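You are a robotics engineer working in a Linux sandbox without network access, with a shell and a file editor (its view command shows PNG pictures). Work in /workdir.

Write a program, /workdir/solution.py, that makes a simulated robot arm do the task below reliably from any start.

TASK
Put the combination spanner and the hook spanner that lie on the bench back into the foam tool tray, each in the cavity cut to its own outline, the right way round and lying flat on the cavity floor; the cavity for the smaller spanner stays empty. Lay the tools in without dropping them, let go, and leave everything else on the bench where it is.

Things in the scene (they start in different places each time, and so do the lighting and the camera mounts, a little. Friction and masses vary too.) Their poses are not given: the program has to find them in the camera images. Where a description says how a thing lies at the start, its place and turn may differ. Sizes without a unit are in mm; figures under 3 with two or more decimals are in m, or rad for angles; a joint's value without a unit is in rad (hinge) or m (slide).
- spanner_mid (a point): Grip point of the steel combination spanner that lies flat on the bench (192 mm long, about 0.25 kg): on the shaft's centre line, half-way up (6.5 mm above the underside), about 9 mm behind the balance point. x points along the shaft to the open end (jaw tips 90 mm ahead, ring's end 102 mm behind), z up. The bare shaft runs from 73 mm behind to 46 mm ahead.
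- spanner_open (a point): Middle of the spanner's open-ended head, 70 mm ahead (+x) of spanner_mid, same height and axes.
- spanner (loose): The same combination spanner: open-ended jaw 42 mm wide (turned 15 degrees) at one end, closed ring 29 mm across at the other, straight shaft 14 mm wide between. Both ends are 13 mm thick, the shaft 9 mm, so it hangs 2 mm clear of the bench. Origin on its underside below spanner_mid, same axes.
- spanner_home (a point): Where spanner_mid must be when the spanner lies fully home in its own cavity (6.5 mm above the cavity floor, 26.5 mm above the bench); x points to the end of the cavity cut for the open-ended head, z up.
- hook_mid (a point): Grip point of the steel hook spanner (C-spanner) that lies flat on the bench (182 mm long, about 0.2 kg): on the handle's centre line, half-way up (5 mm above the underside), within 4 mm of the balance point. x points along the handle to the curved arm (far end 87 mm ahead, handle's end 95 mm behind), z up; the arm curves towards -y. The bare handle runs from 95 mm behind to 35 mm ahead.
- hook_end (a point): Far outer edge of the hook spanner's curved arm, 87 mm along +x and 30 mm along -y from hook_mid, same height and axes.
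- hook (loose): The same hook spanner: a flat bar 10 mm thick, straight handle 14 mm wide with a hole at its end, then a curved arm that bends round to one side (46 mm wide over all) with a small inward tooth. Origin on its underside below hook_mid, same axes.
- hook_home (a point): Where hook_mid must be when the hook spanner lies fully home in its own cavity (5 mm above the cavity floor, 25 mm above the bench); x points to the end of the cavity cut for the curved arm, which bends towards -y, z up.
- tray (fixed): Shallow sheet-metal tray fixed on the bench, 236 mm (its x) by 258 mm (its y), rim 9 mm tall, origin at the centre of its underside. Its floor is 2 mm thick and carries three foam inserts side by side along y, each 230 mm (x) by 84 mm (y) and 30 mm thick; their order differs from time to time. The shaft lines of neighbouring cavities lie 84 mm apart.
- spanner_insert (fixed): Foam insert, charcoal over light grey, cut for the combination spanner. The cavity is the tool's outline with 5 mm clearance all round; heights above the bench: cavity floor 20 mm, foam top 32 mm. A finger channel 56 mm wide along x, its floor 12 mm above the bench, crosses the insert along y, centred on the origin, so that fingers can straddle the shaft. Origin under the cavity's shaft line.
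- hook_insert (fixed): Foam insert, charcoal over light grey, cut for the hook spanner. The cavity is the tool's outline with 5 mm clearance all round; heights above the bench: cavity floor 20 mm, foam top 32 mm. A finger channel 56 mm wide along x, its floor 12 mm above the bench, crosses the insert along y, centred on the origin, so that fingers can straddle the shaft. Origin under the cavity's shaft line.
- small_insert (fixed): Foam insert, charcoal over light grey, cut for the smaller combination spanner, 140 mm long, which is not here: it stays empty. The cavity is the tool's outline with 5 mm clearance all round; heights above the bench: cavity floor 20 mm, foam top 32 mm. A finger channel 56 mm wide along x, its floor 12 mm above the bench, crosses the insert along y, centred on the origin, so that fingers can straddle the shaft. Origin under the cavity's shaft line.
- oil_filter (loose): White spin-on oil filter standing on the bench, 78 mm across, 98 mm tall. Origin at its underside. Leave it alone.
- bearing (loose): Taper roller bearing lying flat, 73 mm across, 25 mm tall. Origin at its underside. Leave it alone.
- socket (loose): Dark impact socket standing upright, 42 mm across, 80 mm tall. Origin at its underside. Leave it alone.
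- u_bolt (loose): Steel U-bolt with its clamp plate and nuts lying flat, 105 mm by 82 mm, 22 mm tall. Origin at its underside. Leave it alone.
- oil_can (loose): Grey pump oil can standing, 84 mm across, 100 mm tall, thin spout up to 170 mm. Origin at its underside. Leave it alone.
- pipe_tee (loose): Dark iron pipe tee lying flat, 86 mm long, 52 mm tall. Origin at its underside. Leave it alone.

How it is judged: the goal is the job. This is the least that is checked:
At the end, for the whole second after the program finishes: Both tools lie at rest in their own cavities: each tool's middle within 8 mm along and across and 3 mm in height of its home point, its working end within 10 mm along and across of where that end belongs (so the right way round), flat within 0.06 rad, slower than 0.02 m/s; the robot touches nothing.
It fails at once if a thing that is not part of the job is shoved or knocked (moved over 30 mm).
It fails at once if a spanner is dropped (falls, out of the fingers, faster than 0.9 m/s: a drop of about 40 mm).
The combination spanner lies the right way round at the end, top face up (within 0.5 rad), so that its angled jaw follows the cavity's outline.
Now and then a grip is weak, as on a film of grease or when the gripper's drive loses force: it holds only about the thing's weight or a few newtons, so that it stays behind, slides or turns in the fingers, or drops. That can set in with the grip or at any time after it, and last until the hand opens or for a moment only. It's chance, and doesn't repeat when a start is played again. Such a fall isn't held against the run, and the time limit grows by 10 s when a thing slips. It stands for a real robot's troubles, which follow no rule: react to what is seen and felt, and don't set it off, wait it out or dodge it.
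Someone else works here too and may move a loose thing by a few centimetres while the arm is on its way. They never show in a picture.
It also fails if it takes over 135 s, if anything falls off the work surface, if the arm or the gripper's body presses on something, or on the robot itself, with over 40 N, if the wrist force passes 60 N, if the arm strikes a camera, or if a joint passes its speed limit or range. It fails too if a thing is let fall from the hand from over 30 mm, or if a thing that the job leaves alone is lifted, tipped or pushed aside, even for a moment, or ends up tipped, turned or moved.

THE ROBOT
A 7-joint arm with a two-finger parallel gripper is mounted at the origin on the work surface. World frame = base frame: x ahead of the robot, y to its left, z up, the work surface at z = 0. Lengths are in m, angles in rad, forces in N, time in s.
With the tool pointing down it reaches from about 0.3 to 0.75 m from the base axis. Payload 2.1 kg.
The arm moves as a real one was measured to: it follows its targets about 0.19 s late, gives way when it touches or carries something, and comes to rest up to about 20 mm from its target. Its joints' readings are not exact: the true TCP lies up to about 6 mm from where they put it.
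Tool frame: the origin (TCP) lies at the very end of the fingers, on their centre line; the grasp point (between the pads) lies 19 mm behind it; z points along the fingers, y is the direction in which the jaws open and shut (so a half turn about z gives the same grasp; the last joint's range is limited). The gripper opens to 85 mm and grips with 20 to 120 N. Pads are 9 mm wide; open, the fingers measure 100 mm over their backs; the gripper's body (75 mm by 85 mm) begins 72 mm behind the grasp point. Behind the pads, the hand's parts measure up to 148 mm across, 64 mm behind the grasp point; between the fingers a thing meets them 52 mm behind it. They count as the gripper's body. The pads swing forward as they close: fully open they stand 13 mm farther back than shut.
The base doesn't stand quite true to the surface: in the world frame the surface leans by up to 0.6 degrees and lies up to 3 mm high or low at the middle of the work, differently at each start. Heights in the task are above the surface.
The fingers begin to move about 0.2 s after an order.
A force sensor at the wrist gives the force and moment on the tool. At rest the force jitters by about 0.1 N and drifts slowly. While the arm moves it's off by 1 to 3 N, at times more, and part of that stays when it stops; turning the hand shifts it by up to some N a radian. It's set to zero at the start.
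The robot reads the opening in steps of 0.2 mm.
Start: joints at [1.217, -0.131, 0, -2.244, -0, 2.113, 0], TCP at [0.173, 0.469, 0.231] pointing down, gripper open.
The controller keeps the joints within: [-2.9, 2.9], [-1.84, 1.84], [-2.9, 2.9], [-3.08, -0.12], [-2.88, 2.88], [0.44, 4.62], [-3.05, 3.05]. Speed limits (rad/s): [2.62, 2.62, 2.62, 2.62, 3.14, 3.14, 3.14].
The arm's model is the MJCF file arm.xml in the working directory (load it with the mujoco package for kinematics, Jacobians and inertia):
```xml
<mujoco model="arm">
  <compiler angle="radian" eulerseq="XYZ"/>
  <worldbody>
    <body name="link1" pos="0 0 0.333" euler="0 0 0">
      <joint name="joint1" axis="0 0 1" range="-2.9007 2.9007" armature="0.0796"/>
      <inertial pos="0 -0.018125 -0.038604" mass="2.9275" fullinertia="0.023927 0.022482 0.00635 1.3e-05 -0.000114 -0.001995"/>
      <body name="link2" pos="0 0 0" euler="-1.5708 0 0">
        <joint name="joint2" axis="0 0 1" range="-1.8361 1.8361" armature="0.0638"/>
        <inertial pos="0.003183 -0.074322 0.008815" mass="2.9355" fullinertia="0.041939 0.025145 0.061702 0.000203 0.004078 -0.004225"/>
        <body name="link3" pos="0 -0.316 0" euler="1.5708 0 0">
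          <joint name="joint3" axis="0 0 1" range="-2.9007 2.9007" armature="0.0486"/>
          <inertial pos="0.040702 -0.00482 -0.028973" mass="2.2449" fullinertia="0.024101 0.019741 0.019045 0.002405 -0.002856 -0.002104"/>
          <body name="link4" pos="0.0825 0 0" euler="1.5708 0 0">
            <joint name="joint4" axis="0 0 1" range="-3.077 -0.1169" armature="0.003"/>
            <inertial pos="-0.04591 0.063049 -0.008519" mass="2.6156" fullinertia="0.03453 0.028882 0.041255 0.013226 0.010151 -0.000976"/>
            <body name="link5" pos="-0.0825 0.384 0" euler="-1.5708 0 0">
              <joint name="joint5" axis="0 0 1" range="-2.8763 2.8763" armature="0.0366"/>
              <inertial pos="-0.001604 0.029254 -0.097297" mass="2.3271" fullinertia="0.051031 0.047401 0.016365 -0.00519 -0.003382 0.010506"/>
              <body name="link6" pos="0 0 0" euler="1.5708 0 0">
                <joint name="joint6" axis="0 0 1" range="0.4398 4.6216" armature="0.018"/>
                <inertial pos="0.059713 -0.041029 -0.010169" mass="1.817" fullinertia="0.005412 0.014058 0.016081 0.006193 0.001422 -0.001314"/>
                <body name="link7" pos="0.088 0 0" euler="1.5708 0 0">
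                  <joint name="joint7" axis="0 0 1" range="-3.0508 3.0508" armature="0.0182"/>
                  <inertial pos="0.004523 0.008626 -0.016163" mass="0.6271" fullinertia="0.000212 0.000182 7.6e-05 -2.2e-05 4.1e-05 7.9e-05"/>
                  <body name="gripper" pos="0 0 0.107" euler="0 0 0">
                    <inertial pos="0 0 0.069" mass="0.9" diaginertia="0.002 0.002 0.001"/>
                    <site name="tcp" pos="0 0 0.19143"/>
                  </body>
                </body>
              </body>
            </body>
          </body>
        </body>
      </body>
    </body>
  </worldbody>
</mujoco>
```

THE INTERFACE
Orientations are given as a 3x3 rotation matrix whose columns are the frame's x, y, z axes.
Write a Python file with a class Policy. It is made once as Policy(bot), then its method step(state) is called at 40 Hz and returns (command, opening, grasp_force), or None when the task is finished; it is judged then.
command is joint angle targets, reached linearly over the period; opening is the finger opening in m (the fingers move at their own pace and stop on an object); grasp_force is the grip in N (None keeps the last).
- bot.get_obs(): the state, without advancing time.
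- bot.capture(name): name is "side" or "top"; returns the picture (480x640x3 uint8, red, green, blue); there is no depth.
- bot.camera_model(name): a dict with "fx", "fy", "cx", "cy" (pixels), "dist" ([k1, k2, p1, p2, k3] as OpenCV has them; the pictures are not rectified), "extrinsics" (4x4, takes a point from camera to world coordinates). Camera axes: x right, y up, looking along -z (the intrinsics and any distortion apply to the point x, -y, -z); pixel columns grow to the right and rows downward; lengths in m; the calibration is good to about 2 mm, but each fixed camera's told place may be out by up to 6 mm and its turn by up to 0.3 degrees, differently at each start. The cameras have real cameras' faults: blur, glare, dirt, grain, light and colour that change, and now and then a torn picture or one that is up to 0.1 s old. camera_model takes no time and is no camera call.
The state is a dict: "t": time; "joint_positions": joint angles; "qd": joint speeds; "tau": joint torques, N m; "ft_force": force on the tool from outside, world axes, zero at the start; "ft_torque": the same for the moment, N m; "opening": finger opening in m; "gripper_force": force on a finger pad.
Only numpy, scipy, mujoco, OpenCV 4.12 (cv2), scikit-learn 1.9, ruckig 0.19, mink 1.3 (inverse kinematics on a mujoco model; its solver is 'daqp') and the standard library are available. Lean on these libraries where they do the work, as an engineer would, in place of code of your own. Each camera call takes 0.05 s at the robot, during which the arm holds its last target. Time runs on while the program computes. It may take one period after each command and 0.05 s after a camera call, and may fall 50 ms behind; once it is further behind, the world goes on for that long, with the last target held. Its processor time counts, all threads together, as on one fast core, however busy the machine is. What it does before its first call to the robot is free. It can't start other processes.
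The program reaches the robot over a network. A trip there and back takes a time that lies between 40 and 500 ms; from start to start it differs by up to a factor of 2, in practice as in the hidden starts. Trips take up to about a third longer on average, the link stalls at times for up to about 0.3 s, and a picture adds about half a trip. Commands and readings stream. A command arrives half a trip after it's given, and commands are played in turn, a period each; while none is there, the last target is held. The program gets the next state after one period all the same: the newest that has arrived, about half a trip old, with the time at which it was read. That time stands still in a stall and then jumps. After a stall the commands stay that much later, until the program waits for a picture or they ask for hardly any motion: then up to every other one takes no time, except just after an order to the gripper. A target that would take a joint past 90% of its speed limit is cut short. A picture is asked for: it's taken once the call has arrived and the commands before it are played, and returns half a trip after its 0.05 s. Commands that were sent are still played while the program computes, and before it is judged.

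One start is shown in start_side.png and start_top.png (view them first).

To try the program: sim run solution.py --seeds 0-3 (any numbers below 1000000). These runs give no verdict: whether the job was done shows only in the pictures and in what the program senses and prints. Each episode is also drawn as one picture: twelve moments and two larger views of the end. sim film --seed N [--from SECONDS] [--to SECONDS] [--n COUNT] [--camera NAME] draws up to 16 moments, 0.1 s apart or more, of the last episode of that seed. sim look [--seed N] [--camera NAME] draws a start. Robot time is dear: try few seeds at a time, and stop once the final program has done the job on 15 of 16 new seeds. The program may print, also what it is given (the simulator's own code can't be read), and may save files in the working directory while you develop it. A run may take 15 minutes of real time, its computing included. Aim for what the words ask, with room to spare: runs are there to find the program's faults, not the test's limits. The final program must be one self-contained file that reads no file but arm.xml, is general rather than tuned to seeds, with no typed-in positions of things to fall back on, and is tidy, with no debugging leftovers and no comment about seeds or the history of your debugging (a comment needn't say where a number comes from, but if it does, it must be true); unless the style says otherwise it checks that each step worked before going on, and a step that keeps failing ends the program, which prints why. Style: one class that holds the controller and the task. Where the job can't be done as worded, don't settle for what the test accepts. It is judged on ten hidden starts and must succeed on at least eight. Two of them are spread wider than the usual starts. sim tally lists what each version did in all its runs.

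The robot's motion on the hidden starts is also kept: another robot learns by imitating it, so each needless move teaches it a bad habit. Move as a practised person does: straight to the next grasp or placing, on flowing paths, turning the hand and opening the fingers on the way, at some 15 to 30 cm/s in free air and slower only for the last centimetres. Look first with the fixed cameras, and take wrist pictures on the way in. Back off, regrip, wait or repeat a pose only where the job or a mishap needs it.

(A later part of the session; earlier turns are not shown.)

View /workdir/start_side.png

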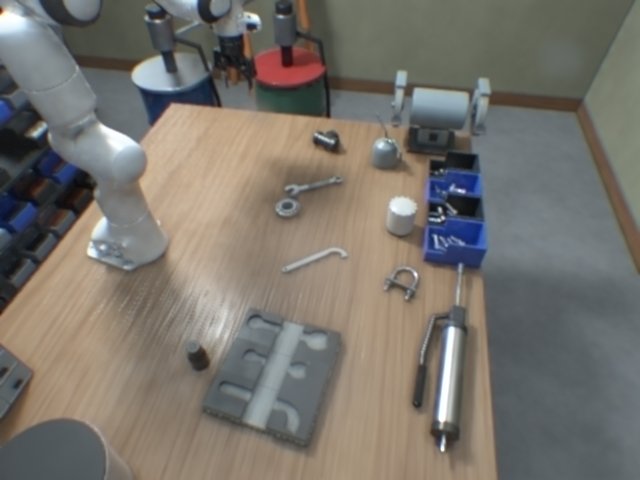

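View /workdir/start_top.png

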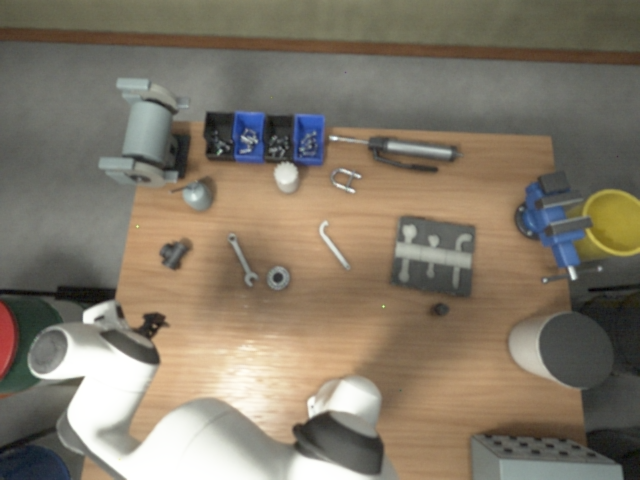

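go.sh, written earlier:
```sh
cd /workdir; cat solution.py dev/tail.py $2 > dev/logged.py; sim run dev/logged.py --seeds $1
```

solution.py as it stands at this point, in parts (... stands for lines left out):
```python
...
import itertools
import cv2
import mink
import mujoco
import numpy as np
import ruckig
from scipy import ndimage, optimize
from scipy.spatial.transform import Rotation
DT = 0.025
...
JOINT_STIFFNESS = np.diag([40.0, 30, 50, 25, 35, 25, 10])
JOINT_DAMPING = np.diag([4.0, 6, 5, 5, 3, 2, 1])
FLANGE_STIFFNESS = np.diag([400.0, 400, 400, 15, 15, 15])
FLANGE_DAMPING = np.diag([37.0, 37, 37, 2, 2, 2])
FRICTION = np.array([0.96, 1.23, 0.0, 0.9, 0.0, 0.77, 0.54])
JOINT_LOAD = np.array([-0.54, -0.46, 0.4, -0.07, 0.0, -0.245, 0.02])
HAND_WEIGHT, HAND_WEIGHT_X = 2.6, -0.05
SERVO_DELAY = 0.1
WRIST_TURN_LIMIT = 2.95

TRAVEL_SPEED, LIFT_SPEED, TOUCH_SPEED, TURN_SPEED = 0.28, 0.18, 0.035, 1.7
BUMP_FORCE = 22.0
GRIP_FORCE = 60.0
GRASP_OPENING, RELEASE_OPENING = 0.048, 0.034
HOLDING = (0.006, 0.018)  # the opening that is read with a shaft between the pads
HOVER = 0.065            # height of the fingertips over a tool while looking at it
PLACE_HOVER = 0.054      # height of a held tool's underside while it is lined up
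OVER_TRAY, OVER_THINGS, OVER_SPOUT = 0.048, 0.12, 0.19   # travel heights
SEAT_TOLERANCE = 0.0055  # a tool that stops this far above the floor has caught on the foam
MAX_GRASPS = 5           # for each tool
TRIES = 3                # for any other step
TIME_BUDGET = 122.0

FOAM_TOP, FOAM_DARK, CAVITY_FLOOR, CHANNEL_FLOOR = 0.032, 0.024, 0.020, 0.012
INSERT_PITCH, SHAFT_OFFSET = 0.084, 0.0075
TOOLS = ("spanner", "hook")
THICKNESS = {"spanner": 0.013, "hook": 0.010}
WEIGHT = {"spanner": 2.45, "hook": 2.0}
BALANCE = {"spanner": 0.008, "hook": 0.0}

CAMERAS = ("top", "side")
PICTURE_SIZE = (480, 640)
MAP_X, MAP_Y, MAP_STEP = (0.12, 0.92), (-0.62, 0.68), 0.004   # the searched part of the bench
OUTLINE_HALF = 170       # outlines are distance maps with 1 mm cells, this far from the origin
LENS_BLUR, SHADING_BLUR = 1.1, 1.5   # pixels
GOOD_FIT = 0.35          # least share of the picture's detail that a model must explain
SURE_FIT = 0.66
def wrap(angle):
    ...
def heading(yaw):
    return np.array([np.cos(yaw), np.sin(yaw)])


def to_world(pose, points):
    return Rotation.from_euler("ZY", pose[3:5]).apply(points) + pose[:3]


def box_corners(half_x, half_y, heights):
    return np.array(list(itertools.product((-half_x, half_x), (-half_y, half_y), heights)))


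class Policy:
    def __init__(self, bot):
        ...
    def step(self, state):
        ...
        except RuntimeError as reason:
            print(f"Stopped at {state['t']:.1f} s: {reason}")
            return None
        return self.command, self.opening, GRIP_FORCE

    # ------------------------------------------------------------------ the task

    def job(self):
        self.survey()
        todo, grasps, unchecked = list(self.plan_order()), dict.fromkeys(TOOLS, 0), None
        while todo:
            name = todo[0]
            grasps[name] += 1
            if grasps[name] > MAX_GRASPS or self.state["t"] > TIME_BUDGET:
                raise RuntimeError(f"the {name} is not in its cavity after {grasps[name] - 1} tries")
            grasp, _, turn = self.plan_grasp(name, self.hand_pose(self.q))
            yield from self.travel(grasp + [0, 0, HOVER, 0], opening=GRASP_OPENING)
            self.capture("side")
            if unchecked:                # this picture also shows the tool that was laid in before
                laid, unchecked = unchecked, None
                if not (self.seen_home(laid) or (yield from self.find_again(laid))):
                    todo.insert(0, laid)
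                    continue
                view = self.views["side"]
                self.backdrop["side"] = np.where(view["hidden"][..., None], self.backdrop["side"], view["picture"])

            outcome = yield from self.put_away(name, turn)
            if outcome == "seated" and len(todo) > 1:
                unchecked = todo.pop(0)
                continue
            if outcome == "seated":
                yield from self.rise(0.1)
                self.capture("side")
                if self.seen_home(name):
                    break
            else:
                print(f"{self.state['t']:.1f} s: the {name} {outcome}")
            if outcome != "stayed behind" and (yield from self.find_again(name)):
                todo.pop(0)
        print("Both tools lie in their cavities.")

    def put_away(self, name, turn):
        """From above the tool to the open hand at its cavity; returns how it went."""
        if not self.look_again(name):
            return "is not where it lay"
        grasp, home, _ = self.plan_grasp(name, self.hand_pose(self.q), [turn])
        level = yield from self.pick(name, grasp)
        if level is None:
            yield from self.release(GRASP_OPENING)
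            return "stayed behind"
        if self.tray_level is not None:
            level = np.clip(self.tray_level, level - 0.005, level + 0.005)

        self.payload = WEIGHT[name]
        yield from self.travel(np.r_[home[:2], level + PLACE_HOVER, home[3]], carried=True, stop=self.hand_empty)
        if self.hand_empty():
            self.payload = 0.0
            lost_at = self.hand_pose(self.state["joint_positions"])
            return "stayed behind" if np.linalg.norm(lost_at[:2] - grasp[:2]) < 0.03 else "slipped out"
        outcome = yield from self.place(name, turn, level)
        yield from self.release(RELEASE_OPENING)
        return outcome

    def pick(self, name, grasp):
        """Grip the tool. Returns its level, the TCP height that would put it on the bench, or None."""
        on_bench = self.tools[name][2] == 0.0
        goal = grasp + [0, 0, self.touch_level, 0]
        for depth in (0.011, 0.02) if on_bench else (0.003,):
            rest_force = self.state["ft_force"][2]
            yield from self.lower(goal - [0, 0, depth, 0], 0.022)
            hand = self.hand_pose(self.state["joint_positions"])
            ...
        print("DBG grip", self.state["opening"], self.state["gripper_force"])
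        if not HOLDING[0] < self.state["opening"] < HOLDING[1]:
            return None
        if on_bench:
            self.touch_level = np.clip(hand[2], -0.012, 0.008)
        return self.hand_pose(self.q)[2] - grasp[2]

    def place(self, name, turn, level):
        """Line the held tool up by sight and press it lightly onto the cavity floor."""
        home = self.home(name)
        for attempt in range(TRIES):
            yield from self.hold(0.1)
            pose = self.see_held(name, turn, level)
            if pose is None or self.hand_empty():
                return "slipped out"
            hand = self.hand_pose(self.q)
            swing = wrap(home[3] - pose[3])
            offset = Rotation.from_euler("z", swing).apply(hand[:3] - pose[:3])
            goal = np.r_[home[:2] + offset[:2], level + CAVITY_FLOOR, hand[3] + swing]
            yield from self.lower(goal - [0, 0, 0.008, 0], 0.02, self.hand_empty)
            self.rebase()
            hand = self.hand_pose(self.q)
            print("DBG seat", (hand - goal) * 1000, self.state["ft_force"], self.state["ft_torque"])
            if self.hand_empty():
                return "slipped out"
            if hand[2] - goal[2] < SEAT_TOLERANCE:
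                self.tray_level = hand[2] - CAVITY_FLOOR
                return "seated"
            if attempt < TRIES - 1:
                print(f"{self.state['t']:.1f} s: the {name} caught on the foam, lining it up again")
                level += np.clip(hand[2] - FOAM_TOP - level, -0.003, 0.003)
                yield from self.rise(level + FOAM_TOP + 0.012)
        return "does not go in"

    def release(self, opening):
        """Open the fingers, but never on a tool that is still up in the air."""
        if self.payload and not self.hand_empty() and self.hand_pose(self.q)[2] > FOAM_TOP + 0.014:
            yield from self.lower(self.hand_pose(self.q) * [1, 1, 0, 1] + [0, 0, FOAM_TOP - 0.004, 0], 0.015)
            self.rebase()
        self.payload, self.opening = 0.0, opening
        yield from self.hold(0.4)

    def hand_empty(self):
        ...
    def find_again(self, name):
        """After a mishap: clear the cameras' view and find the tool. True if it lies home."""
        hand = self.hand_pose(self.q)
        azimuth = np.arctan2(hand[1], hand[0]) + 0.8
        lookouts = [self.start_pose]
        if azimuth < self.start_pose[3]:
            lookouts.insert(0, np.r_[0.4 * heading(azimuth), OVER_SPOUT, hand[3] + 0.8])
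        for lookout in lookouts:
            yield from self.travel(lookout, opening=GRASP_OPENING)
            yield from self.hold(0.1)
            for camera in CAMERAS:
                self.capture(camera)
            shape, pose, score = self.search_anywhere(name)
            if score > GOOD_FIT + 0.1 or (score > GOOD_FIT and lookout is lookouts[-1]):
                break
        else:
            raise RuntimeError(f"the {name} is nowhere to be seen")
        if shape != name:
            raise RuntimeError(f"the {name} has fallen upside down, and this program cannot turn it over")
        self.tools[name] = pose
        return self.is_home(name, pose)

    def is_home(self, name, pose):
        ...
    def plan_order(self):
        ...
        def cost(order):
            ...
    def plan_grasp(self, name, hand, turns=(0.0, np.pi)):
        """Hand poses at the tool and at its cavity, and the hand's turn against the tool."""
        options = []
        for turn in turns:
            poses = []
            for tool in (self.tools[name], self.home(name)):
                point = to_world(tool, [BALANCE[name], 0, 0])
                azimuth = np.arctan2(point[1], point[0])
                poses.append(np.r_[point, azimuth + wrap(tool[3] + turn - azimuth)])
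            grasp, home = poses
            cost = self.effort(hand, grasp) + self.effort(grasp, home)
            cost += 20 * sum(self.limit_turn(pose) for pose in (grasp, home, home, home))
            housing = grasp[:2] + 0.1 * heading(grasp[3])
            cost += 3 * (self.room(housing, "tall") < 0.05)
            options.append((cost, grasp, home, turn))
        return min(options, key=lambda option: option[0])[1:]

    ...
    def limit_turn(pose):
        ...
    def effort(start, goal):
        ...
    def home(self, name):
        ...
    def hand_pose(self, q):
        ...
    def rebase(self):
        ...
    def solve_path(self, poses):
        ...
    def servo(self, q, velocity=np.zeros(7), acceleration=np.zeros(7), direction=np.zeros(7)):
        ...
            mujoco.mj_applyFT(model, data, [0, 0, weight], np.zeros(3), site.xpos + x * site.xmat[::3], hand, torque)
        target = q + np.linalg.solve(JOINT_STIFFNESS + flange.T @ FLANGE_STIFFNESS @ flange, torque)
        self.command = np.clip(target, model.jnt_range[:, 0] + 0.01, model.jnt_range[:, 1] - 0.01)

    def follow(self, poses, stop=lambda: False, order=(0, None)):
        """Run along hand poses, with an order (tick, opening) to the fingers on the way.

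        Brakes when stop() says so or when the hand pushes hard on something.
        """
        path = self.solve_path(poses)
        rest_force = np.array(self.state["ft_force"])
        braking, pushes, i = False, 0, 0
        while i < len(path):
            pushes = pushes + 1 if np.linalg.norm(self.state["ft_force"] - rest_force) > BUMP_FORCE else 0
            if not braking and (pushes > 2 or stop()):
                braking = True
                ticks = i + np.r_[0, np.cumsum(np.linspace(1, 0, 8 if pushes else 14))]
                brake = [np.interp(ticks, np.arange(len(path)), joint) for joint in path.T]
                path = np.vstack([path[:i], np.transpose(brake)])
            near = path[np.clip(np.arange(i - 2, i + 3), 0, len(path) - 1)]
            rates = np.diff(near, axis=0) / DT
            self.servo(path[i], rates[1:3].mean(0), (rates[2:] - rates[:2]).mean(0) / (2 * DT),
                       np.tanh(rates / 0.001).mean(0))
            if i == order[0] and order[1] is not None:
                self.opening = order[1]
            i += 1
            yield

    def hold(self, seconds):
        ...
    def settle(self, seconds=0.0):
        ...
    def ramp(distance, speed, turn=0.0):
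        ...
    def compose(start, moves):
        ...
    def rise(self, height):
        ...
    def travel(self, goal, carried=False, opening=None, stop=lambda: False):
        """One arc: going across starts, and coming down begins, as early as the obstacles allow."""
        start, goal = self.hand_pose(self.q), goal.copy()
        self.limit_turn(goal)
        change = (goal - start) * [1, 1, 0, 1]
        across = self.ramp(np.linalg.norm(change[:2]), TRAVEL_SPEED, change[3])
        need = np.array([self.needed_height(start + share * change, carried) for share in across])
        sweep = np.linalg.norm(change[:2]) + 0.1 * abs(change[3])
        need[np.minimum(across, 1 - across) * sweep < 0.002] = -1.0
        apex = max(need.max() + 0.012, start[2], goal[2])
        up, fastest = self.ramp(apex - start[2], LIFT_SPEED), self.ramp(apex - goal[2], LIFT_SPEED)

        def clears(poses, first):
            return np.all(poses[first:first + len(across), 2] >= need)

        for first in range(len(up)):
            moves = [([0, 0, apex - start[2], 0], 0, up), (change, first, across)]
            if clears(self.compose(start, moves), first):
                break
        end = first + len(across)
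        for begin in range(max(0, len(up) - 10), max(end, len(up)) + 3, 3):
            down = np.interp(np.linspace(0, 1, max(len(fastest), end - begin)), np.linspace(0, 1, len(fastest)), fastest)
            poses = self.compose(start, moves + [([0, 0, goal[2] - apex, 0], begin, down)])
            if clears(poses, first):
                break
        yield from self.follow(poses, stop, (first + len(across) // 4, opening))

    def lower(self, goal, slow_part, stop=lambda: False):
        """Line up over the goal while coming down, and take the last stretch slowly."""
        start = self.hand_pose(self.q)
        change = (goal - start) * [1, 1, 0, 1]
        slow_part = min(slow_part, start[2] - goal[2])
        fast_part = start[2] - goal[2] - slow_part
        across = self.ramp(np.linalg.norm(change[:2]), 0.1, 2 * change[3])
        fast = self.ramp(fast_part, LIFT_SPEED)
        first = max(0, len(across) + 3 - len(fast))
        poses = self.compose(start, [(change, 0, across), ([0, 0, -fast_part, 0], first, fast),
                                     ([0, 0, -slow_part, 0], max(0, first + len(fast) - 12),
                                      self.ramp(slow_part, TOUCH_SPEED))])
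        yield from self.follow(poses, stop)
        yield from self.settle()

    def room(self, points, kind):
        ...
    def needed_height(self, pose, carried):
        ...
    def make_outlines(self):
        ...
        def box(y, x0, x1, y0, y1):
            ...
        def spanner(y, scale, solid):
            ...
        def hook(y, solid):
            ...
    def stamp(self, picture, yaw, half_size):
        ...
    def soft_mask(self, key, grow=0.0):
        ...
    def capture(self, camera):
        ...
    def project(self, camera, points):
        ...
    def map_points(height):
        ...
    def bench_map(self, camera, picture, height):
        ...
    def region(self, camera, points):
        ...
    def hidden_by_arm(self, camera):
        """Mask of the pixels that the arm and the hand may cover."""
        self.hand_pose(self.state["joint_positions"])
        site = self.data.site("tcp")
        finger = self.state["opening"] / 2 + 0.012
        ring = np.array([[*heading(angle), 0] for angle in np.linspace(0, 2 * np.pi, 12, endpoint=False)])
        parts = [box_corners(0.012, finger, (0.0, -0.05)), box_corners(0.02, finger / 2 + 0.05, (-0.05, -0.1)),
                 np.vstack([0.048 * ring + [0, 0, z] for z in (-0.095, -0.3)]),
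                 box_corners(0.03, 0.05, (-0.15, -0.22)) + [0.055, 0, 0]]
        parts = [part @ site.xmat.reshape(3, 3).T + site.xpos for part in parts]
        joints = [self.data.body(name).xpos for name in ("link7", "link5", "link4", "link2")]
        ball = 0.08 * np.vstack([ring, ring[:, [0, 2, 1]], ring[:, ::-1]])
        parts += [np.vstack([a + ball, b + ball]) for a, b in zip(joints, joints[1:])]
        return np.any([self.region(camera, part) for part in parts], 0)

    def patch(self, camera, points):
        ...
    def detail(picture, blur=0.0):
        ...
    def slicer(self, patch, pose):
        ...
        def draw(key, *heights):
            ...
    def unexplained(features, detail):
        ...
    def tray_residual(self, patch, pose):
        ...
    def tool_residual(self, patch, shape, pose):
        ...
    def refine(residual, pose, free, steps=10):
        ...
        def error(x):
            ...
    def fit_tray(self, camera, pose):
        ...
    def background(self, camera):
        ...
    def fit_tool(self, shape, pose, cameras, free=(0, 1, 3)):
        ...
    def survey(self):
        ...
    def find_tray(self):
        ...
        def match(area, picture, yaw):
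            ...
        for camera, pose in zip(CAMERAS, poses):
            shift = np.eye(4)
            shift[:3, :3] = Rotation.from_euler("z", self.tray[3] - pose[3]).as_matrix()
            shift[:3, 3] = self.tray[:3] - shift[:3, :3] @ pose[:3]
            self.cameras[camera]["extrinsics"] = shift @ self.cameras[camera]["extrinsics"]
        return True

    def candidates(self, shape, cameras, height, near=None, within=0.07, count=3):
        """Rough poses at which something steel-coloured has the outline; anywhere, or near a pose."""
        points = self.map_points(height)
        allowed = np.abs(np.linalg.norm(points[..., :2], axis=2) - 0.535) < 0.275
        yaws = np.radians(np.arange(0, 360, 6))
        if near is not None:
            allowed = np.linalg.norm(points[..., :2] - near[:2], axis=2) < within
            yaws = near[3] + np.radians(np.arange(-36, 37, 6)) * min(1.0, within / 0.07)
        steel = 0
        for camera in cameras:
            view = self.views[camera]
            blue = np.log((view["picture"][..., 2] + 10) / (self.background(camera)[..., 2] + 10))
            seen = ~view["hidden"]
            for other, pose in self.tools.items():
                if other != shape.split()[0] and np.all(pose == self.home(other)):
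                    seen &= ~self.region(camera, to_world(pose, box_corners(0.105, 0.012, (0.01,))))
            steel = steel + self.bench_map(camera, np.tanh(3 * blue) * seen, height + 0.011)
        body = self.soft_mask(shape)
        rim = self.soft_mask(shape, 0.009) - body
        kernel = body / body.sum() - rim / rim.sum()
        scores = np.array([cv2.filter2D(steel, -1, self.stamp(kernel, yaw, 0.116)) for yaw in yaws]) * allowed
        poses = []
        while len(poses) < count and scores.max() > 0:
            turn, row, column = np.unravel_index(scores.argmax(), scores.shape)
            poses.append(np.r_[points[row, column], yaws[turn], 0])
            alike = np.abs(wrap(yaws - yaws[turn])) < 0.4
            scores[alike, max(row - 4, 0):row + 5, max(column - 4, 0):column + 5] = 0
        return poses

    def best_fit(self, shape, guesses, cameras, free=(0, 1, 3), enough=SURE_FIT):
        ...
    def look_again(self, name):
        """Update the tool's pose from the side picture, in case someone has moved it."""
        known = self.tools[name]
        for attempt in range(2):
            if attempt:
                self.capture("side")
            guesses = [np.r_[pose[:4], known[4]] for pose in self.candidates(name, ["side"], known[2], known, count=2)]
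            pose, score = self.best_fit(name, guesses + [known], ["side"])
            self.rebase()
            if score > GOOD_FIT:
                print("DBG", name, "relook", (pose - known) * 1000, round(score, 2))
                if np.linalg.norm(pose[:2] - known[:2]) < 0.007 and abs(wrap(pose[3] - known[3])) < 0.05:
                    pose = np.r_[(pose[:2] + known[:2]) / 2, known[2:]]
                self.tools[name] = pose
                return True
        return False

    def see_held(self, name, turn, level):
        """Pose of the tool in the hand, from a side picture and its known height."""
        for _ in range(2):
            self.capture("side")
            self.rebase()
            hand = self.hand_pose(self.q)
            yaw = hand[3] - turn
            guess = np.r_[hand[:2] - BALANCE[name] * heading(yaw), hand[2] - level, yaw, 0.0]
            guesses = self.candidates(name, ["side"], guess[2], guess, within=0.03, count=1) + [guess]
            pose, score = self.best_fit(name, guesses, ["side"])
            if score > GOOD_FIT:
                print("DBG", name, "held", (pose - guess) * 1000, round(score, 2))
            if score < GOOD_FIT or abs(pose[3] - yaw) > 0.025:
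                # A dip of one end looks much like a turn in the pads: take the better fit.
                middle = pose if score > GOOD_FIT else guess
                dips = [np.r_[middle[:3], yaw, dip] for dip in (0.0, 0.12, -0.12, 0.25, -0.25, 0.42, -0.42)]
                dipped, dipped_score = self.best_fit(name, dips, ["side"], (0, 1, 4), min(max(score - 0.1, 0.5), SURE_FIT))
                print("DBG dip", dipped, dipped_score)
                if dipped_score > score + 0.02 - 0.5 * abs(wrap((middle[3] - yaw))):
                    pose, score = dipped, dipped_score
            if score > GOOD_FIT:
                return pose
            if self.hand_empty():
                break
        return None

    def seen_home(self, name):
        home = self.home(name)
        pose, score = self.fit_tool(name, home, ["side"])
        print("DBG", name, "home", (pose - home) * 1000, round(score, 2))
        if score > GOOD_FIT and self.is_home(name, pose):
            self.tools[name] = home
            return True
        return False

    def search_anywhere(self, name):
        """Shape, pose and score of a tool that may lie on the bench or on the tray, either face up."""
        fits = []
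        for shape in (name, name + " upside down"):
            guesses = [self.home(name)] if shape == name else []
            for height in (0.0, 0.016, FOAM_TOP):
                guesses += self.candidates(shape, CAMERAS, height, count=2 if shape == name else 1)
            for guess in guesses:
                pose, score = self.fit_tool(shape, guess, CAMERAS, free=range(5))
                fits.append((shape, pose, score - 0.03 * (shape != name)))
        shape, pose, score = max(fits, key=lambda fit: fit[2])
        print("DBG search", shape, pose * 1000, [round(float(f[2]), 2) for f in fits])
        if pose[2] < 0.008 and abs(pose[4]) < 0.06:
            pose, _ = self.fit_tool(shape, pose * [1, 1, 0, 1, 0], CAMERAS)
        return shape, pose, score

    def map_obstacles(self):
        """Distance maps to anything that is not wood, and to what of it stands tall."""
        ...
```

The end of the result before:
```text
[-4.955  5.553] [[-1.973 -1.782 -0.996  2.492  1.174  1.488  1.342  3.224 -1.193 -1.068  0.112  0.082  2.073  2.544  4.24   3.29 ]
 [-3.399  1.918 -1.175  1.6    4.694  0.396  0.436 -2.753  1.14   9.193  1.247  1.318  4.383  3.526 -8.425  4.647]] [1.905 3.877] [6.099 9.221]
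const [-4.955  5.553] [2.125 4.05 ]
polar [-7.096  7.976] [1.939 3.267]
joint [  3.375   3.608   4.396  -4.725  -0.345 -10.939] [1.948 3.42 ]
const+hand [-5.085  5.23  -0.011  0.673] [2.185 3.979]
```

```bash
cd /workdir; python - <<'E'
s=open('solution.py').read()
def cut(a,b,new):
    global s
    i=s.index(a); j=s.index(b,i) if b else len(s); s=s[:i]+new+s[j:]
def rep(a,b):
    global s
    assert s.count(a)==1,(a,s.count(a)); s=s.replace(a,b)
rep('WRIST_TURN_LIMIT = 2.95\n','''WRIST_TURN_LIMIT = 2.95
# Mean calibration errors, measured in trials: of the TCP against the arm's readings, outwards
# and in azimuth, and of the cavity's centre line against the side camera's view of it.
RADIAL_ERROR, AZIMUTH_ERROR, SIGHT_ERROR = -0.007, 0.008, 0.001
''')
rep('''SEAT_TOLERANCE = 0.0055  # a tool that stops this far above the floor has caught on the foam
''','''SEATED, CAUGHT = 0.004, 0.0095   # how far above the floor a tool stops; between them, a look decides
''')
rep('"spanner": 0.008, "hook": 0.0}','"spanner": 0.007, "hook": 0.0}')
rep('''def box_corners''','''def reading_error(point):
    """Where the TCP is, less where the arm's readings put it, in x and y."""
    x, y = point[:2]
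    return RADIAL_ERROR * heading(np.arctan2(y, x)) + AZIMUTH_ERROR * np.array([-y, x])


def box_corners''')
rep('''                azimuth = np.arctan2(point[1], point[0])
''','''                point[:2] -= reading_error(point)
                azimuth = np.arctan2(point[1], point[0])
''')
cut('    def job(self)','    def pick(','''    def job(self):
        self.survey()
        todo, tries, laid = list(self.plan_order()), dict.fromkeys(TOOLS, 0), None
        while todo:
            name = todo[0]
            if tries[name] == MAX_GRASPS or self.state["t"] > TIME_BUDGET:
                raise RuntimeError(f"the {name} is not in its cavity after {tries[name]} tries")
            grasp, _, turn = self.plan_grasp(name, self.hand_pose(self.q))
            yield from self.travel(grasp + [0, 0, HOVER, 0], opening=GRASP_OPENING)
            self.capture("side")
            if laid:                     # this picture also shows the tool that was just laid in
                (other, doubtful), laid = laid, None
                if not self.seen_home(other, doubtful):
                    if not (yield from self.find_again(other)):
                        todo.insert(0, other)
                    continue

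            tries[name] += 1
            outcome = yield from self.put_away(name, turn)
            if outcome in ("is seated", "may not lie flat") and len(todo) > 1:
                laid = (todo.pop(0), outcome != "is seated")
                continue
            if outcome == "is seated":
                yield from self.rise(0.1)
                self.capture("side")
                if self.seen_home(name):
                    break
                outcome = "is not seen in its cavity"
            print(f"{self.state['t']:.1f} s: the {name} {outcome}")
            still_on_bench = outcome == "stayed behind" and self.tools[name][2] == 0.0
            if not still_on_bench and (yield from self.find_again(name)):
                todo.pop(0)
        print("Both tools lie in their cavities.")

    def put_away(self, name, turn):
        """From above the tool to the open hand at its cavity; returns how it went."""
        if not self.look_again(name):
            return "is not where it lay"
        grasp, home, _ = self.plan_grasp(name, self.hand_pose(self.q), [turn])
        level = yield from self.pick(name, grasp)
        if level is None:
            yield from self.release(GRASP_OPENING)
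            return "stayed behind"
        if self.tray_level is not None:
            level = np.clip(self.tray_level, level - 0.007, level + 0.007)
        self.payload, width = WEIGHT[name], self.state["opening"]

        over_cavity = np.r_[home[:2], level + PLACE_HOVER, home[3]]
        stopped_at = yield from self.travel(over_cavity, carried=True, stop=self.hand_empty)
        if stopped_at is not None and self.hand_empty():
            self.payload = 0.0
            return "stayed behind" if np.linalg.norm(stopped_at[:2] - grasp[:2]) < 0.04 else "slipped out"
        if stopped_at is not None:
            raise RuntimeError(f"the {name} ran into something on the way")
        outcome = yield from self.place(name, turn, level, width)
        yield from self.release(RELEASE_OPENING)
        return outcome

''')
cut('    def place(','    def release(','''    def place(self, name, turn, level, width):
        """Line the held tool up by sight and press it lightly onto the cavity floor."""
        aim = self.home(name) + [0, SIGHT_ERROR, 0, 0, 0]
        slid = False
        for attempt in range(TRIES):
            yield from self.hold(0.1)
            self.capture("side")
            if not slid and self.state["opening"] < width - 0.0005:
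                slid, level = True, level + 0.004    # the pads close a little as a tool slides to their tips
            pose = self.see_held(name, turn, level)
            if pose is None:
                return "slipped out" if self.hand_empty() else "is not seen in the hand"
            hand = self.hand_pose(self.q)
            swing = wrap(aim[3] - pose[3])
            offset = Rotation.from_euler("z", swing).apply(hand[:3] - pose[:3])
            goal = np.r_[aim[:2] + offset[:2], level + CAVITY_FLOOR, hand[3] + swing]
            yield from self.lower(goal - [0, 0, 0.008, 0], 0.022, self.hand_empty)
            self.rebase()
            gap = self.hand_pose(self.q)[2] - goal[2]
            print("DBG seat", (self.hand_pose(self.q) - goal) * 1000, self.state["ft_force"], self.state["ft_torque"], slid)
            if self.hand_empty():
                return "slipped out"
            if gap < CAUGHT:
                if not slid:
                    self.tray_level = level + gap
                return "is seated" if gap < SEATED and not slid else "may not lie flat"
            if attempt < TRIES - 1:
                print(f"{self.state['t']:.1f} s: the {name} caught on the foam, lining it up again")
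                level += np.clip(gap - (FOAM_TOP - CAVITY_FLOOR), -0.003, 0.003)
                yield from self.rise(level + PLACE_HOVER - 0.005)
        return "does not go in"

''')
rep('''        self.tools[name] = pose
        return self.is_home(name, pose)''','''        at_home = self.is_home(name, pose)
        self.tools[name] = self.home(name) if at_home else pose
        if not at_home and name in self.laid_in:
            self.laid_in.remove(name)
        return at_home''')
rep('''        self.tools[name] = self.home(name) if at_home else pose
        if not at_home and name in self.laid_in:
            self.laid_in.remove(name)
''','''        self.tools[name] = self.home(name) if at_home else pose
        if not at_home:
            self.tray_level = None
''')
rep('''        Brakes when stop() says so or when the hand pushes hard on something.
''','''        Brakes when stop() says so or when the hand pushes hard on something, and then
        returns the hand pose at which that was read.
''')
rep('braking, pushes, i = False, 0, 0','stopped_at, pushes, i = None, 0, 0')
rep('''            if not braking and (pushes > 2 or stop()):
                braking = True
''','''            if stopped_at is None and (pushes > 2 or stop()):
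                stopped_at = self.hand_pose(self.state["joint_positions"])
''')
rep('''            i += 1
            yield
''','''            i += 1
            yield
        return stopped_at
''')
rep('        yield from self.follow(poses, stop, (first + len(across) // 4, opening))','        return (yield from self.follow(poses, stop, (first + len(across) // 4, opening)))')
rep('* sweep < 0.002]','* sweep < 0.003]')
rep('len(across) + 3 - len(fast)','len(across) + 5 - len(fast)')
rep('''        joints = [self.data.body(name).xpos for name in ("link7", "link5", "link4", "link2")]
        ball = 0.08 * np.vstack([ring, ring[:, [0, 2, 1]], ring[:, ::-1]])
        parts += [np.vstack([a + ball, b + ball]) for a, b in zip(joints, joints[1:])]
''','''        ball = np.vstack([ring, ring[:, [0, 2, 1]], ring[:, ::-1]])
        joints = [self.data.body(name).xpos + radius * ball
                  for name, radius in (("link7", 0.06), ("link5", 0.08), ("link4", 0.1), ("link2", 0.1))]
        parts += [np.vstack(pair) for pair in zip(joints, joints[1:])]
''')
rep('near=None, within=0.07, count=3):','near=None, within=0.07, turns=6, count=3):')
rep('np.radians(np.arange(-36, 37, 6)) * min(1.0, within / 0.07)','np.radians(6 * np.arange(-turns, turns + 1))')
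rep('''            if score > GOOD_FIT:
                print("DBG", name, "relook"''','''            if score > GOOD_FIT + 0.1:
                print("DBG", name, "relook"''')
cut('    def see_held(','    def search_anywhere','''    def see_held(self, name, turn, level):
        """Pose of the tool in the hand, from the side picture and its known height, or None."""
        for attempt in range(2):
            if attempt:
                self.capture("side")
            self.rebase()
            if self.hand_empty():
                break
            hand = self.hand_pose(self.q)
            yaw = hand[3] - turn
            guess = np.r_[hand[:2] + reading_error(hand) - BALANCE[name] * heading(yaw), hand[2] - level, yaw, 0.0]
            guesses = self.candidates(name, ["side"], guess[2], guess, within=0.025, turns=0, count=2)
            pose, score = self.best_fit(name, guesses + [guess], ["side"])
            if pose is not None:
                print("DBG", name, "held", (pose - guess) * 1000, round(score, 2))
            if score < GOOD_FIT + 0.1 or abs(pose[3] - yaw) > 0.025:
                # A dip of one end looks much like a turn in the pads: the better fit decides.
                middle = pose if score > GOOD_FIT else guess
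                enough = np.clip(score - 0.1, 0.5, SURE_FIT)
                dips = [np.r_[middle[:3], yaw, dip] for dip in (0.0, 0.1, -0.1, 0.2, -0.2, 0.32, -0.32, 0.45, -0.45)]
                dipped, dipped_score = self.best_fit(name, dips, ["side"], (0, 1, 4), enough)
                print("DBG dip", dipped, dipped_score)
                if dipped_score > score + 0.02 - 0.4 * abs(middle[3] - yaw):
                    pose, score = dipped, dipped_score
            if score > GOOD_FIT:
                return pose
        return None

    def seen_home(self, name, doubtful=False):
        """Whether the side picture shows the tool home; in doubt both cameras measure its height."""
        home, cameras, free = self.home(name), ["side"], (0, 1, 3)
        if doubtful:
            self.capture("top")
            cameras, free = CAMERAS, range(5)
            outline = self.region("top", to_world(home, box_corners(0.1, 0.02, (0.01,))))
            if self.views["top"]["hidden"][outline].mean() > 0.2:
                return False
        guesses = [home] + self.candidates(name, cameras, CAVITY_FLOOR, home, within=0.012, turns=0, count=1)
        pose, score = self.best_fit(name, guesses, cameras, free, GOOD_FIT + 0.1)
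        print("DBG", name, "home", doubtful, None if pose is None else (pose - home) * 1000, round(score, 2))
        if score < GOOD_FIT or not self.is_home(name, pose):
            return False
        self.tools[name] = home
        view = self.views["side"]
        self.backdrop["side"] = np.where(view["hidden"][..., None], self.backdrop["side"], view["picture"])
        return True

''')
open('solution.py','w').write(s)
E
cat > dev/drop.py <<'E'
_L=Policy
class Policy(_L):
    # lets the first two carried tools go on the way: FRAC of the path
    n=0; k=None
    def travel(s,goal,carried=False,**kw):
        s.trip=(s.hand_pose(s.q),goal) if carried and s.n<len(FRAC) else None
        r=yield from super().travel(goal,carried=carried,**kw); s.trip=None; return r
    def step(s,st):
        r=super().step(st)
        if r is None: return r
        if getattr(s,'trip',None) and s.k is None:
            a,b=s.trip
            if np.linalg.norm(s.hand_pose(s.q)[:2]-b[:2])<FRAC[s.n]: s.k=10; s.n+=1; s.trip=None; print('INJECT',st['t'])
        if s.k:
            s.k-=1
            if not s.k: s.k=None
            return r[0],.024,r[2]
        return r
E
(cat dev/drop.py; echo 'FRAC=[.28,.12]') > dev/d1.py; sh dev/go.sh 14-15 dev/d1.py | grep -v "DBG grip\|DBG spanner \[\|DBG hook \["
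```

```text
seed 14: ran (60.41 s, 7.97 s of it while the program computed)
  peaks (forces smoothed over 0.04 s; joint_speed as a share of its limit): {'wrist_N': 9.16, 'joint_speed': 0.63}
  printed:
    DBG tray ('hook', 'small', 'spanner') [-0.07  7.37  0.    5.11  0.  ] [0.67 0.72]
    DBG hook relook [-0.29 -3.43  0.   -3.13  0.  ] 0.74
    DBG touch [ 0.85  0.34 -0.16 -0.24] [-3.86 -0.26  6.81]
    INJECT 10.1833
    11.5 s: the hook slipped out
    DBG search hook [ 596.8  -107.73   19.06 1327.65  230.74] [-3.95, 0.27, 0.31, 0.61, 0.22, 0.08, 0.07, 0.26, 0.43, 0.02]
    DBG hook relook [ 0.13  0.72  0.   -5.56  0.  ] 0.65
    DBG touch [ 0.31 -0.28 -2.92  0.08] [0.84 1.09 0.23]
    INJECT 23.9167
    25.8 s: the hook slipped out
    DBG search hook [ 606.9  -263.97   33.38  420.99   -2.  ] [-0.23, 0.25, 0.31, 0.48, 0.05, 0.8, 0.42, 0.26, 0.17, 0.38]
    DBG hook relook [ 0.1  -0.01  0.    1.66  0.  ] 0.76
    DBG touch [ 0.43  0.02 -2.92 -0.51] [ 0.57  0.84 -0.03]
    DBG hook held [ 0.82 -1.46  0.   -3.68  0.  ] 0.76
    DBG seat [ 0.98 -0.8   1.58 -0.53] [-0.31  1.06  2.79] [0.07 0.26 0.03] False
    DBG hook home False [ 0.24  0.07  0.   -1.19  0.  ] 0.43
    DBG spanner relook [-0.18 -0.58  0.   -1.27  0.  ] 0.74
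    DBG touch [ 0.73  0.18  0.55 -0.23] [-2.12  0.51  6.49]
    DBG spanner held [ 3.96 -5.18  0.   -9.21  0.  ] 0.67
    DBG seat [ 1.99 -0.68  6.24  0.22] [-2.34  0.82  5.17] [ 0.07  0.52 -0.  ] False
    53.5 s: the spanner may not lie flat
    DBG search spanner [ 608.57 -146.61   17.43  -15.63  -23.1 ] [0.66, 0.06, 0.01, 0.67, 0.02, 0.03, 0.03, 0.08, 0.54, -0.0]
    Both tools lie in their cavities.
    /workdir/data/r_1799224400234.pkl
seed 15: ran (60.49 s, 7.52 s of it while the program computed)
  peaks (forces smoothed over 0.04 s; joint_speed as a share of its limit): {'wrist_N': 13.16, 'joint_speed': 0.33}
  printed:
    DBG tray ('small', 'spanner', 'hook') [-1.35  5.75  0.   -0.65  0.  ] [0.72 0.86]
    DBG spanner relook [-0.25 -0.27  0.    3.17  0.  ] 0.79
    DBG touch [ 0.16  0.02 -0.93  0.36] [-6.34 -3.32 11.47]
    INJECT 9.2667
    10.6 s: the spanner slipped out
    DBG search spanner [465.    47.56   4.29 598.71 -32.35] [-5.12, 0.53, 0.31, 0.48, 0.25, 0.03, 0.02, 0.49, 0.43, -0.01]
    DBG spanner relook [0.49 1.12 0.   8.53 0.  ] 0.49
    DBG touch [ 0.95 -0.12 -3.45  0.  ] [-2.58 -1.13  8.48]
    INJECT 22.5083
    24.4 s: the spanner slipped out
    DBG search spanner [ 473.01 -105.96   34.37    6.68    5.33] [-0.27, 0.38, 0.33, 0.81, 0.02, 0.81, 0.42, 0.3, 0.72, 0.73]
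    DBG spanner relook [-0.42  0.42  0.    0.39  0.  ] 0.81
    DBG touch [ 0.37  0.18 -6.5  -0.47] [ 0.96 -2.06  0.95]
    DBG spanner held [ -1.7   -0.75   0.   -12.66   0.  ] 0.75
    DBG seat [ 2.21 -0.95  1.88 -0.44] [-0.22 -1.76  4.26] [ 0.27  0.42 -0.07] False
    DBG spanner home False [ 2.27 -0.57  0.    6.93  0.  ] 0.59
    DBG hook relook [-0.49  0.22  0.   -0.64  0.  ] 0.79
    DBG touch [ 1.04  0.09 -3.16 -0.18] [-2.92 -1.72 10.49]
    DBG hook held [-1.16 -2.26  0.   -6.68  0.  ] 0.82
    DBG seat [ 3.74 -0.78 11.37 -0.73] [-2.37 -2.04 11.06] [ 0.22  0.96 -0.07] False
    50.1 s: the hook caught on the foam, lining it up again
    DBG hook held [-1.36 -4.6   0.    8.48  0.  ] 0.83
    DBG seat [ 3.38 -0.87  8.08  0.16] [-1.81 -2.25  9.05] [ 0.12  0.83 -0.07] True
    53.8 s: the hook may not lie flat
    DBG search hook [ 498.33  -74.96   21.75 6047.01    1.86] [0.74, 0.43, 0.24, 0.75, 0.45, 0.11, 0.74, 0.45, 0.31, -0.0]
    Both tools lie in their cavities.
    /workdir/data/r_1799224405258.pkl
seed 14 drawn, picture: /workdir/pics/film_24_14.png
seed 15 drawn, picture: /workdir/pics/film_24_15.png
2 run
```

View /workdir/pics/film_24_15.png

```bash
cd /workdir/dev; export OMP_NUM_THREADS=1 OPENBLAS_NUM_THREADS=1; python show.py 405258 400234
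```

View /workdir/pics/z.png

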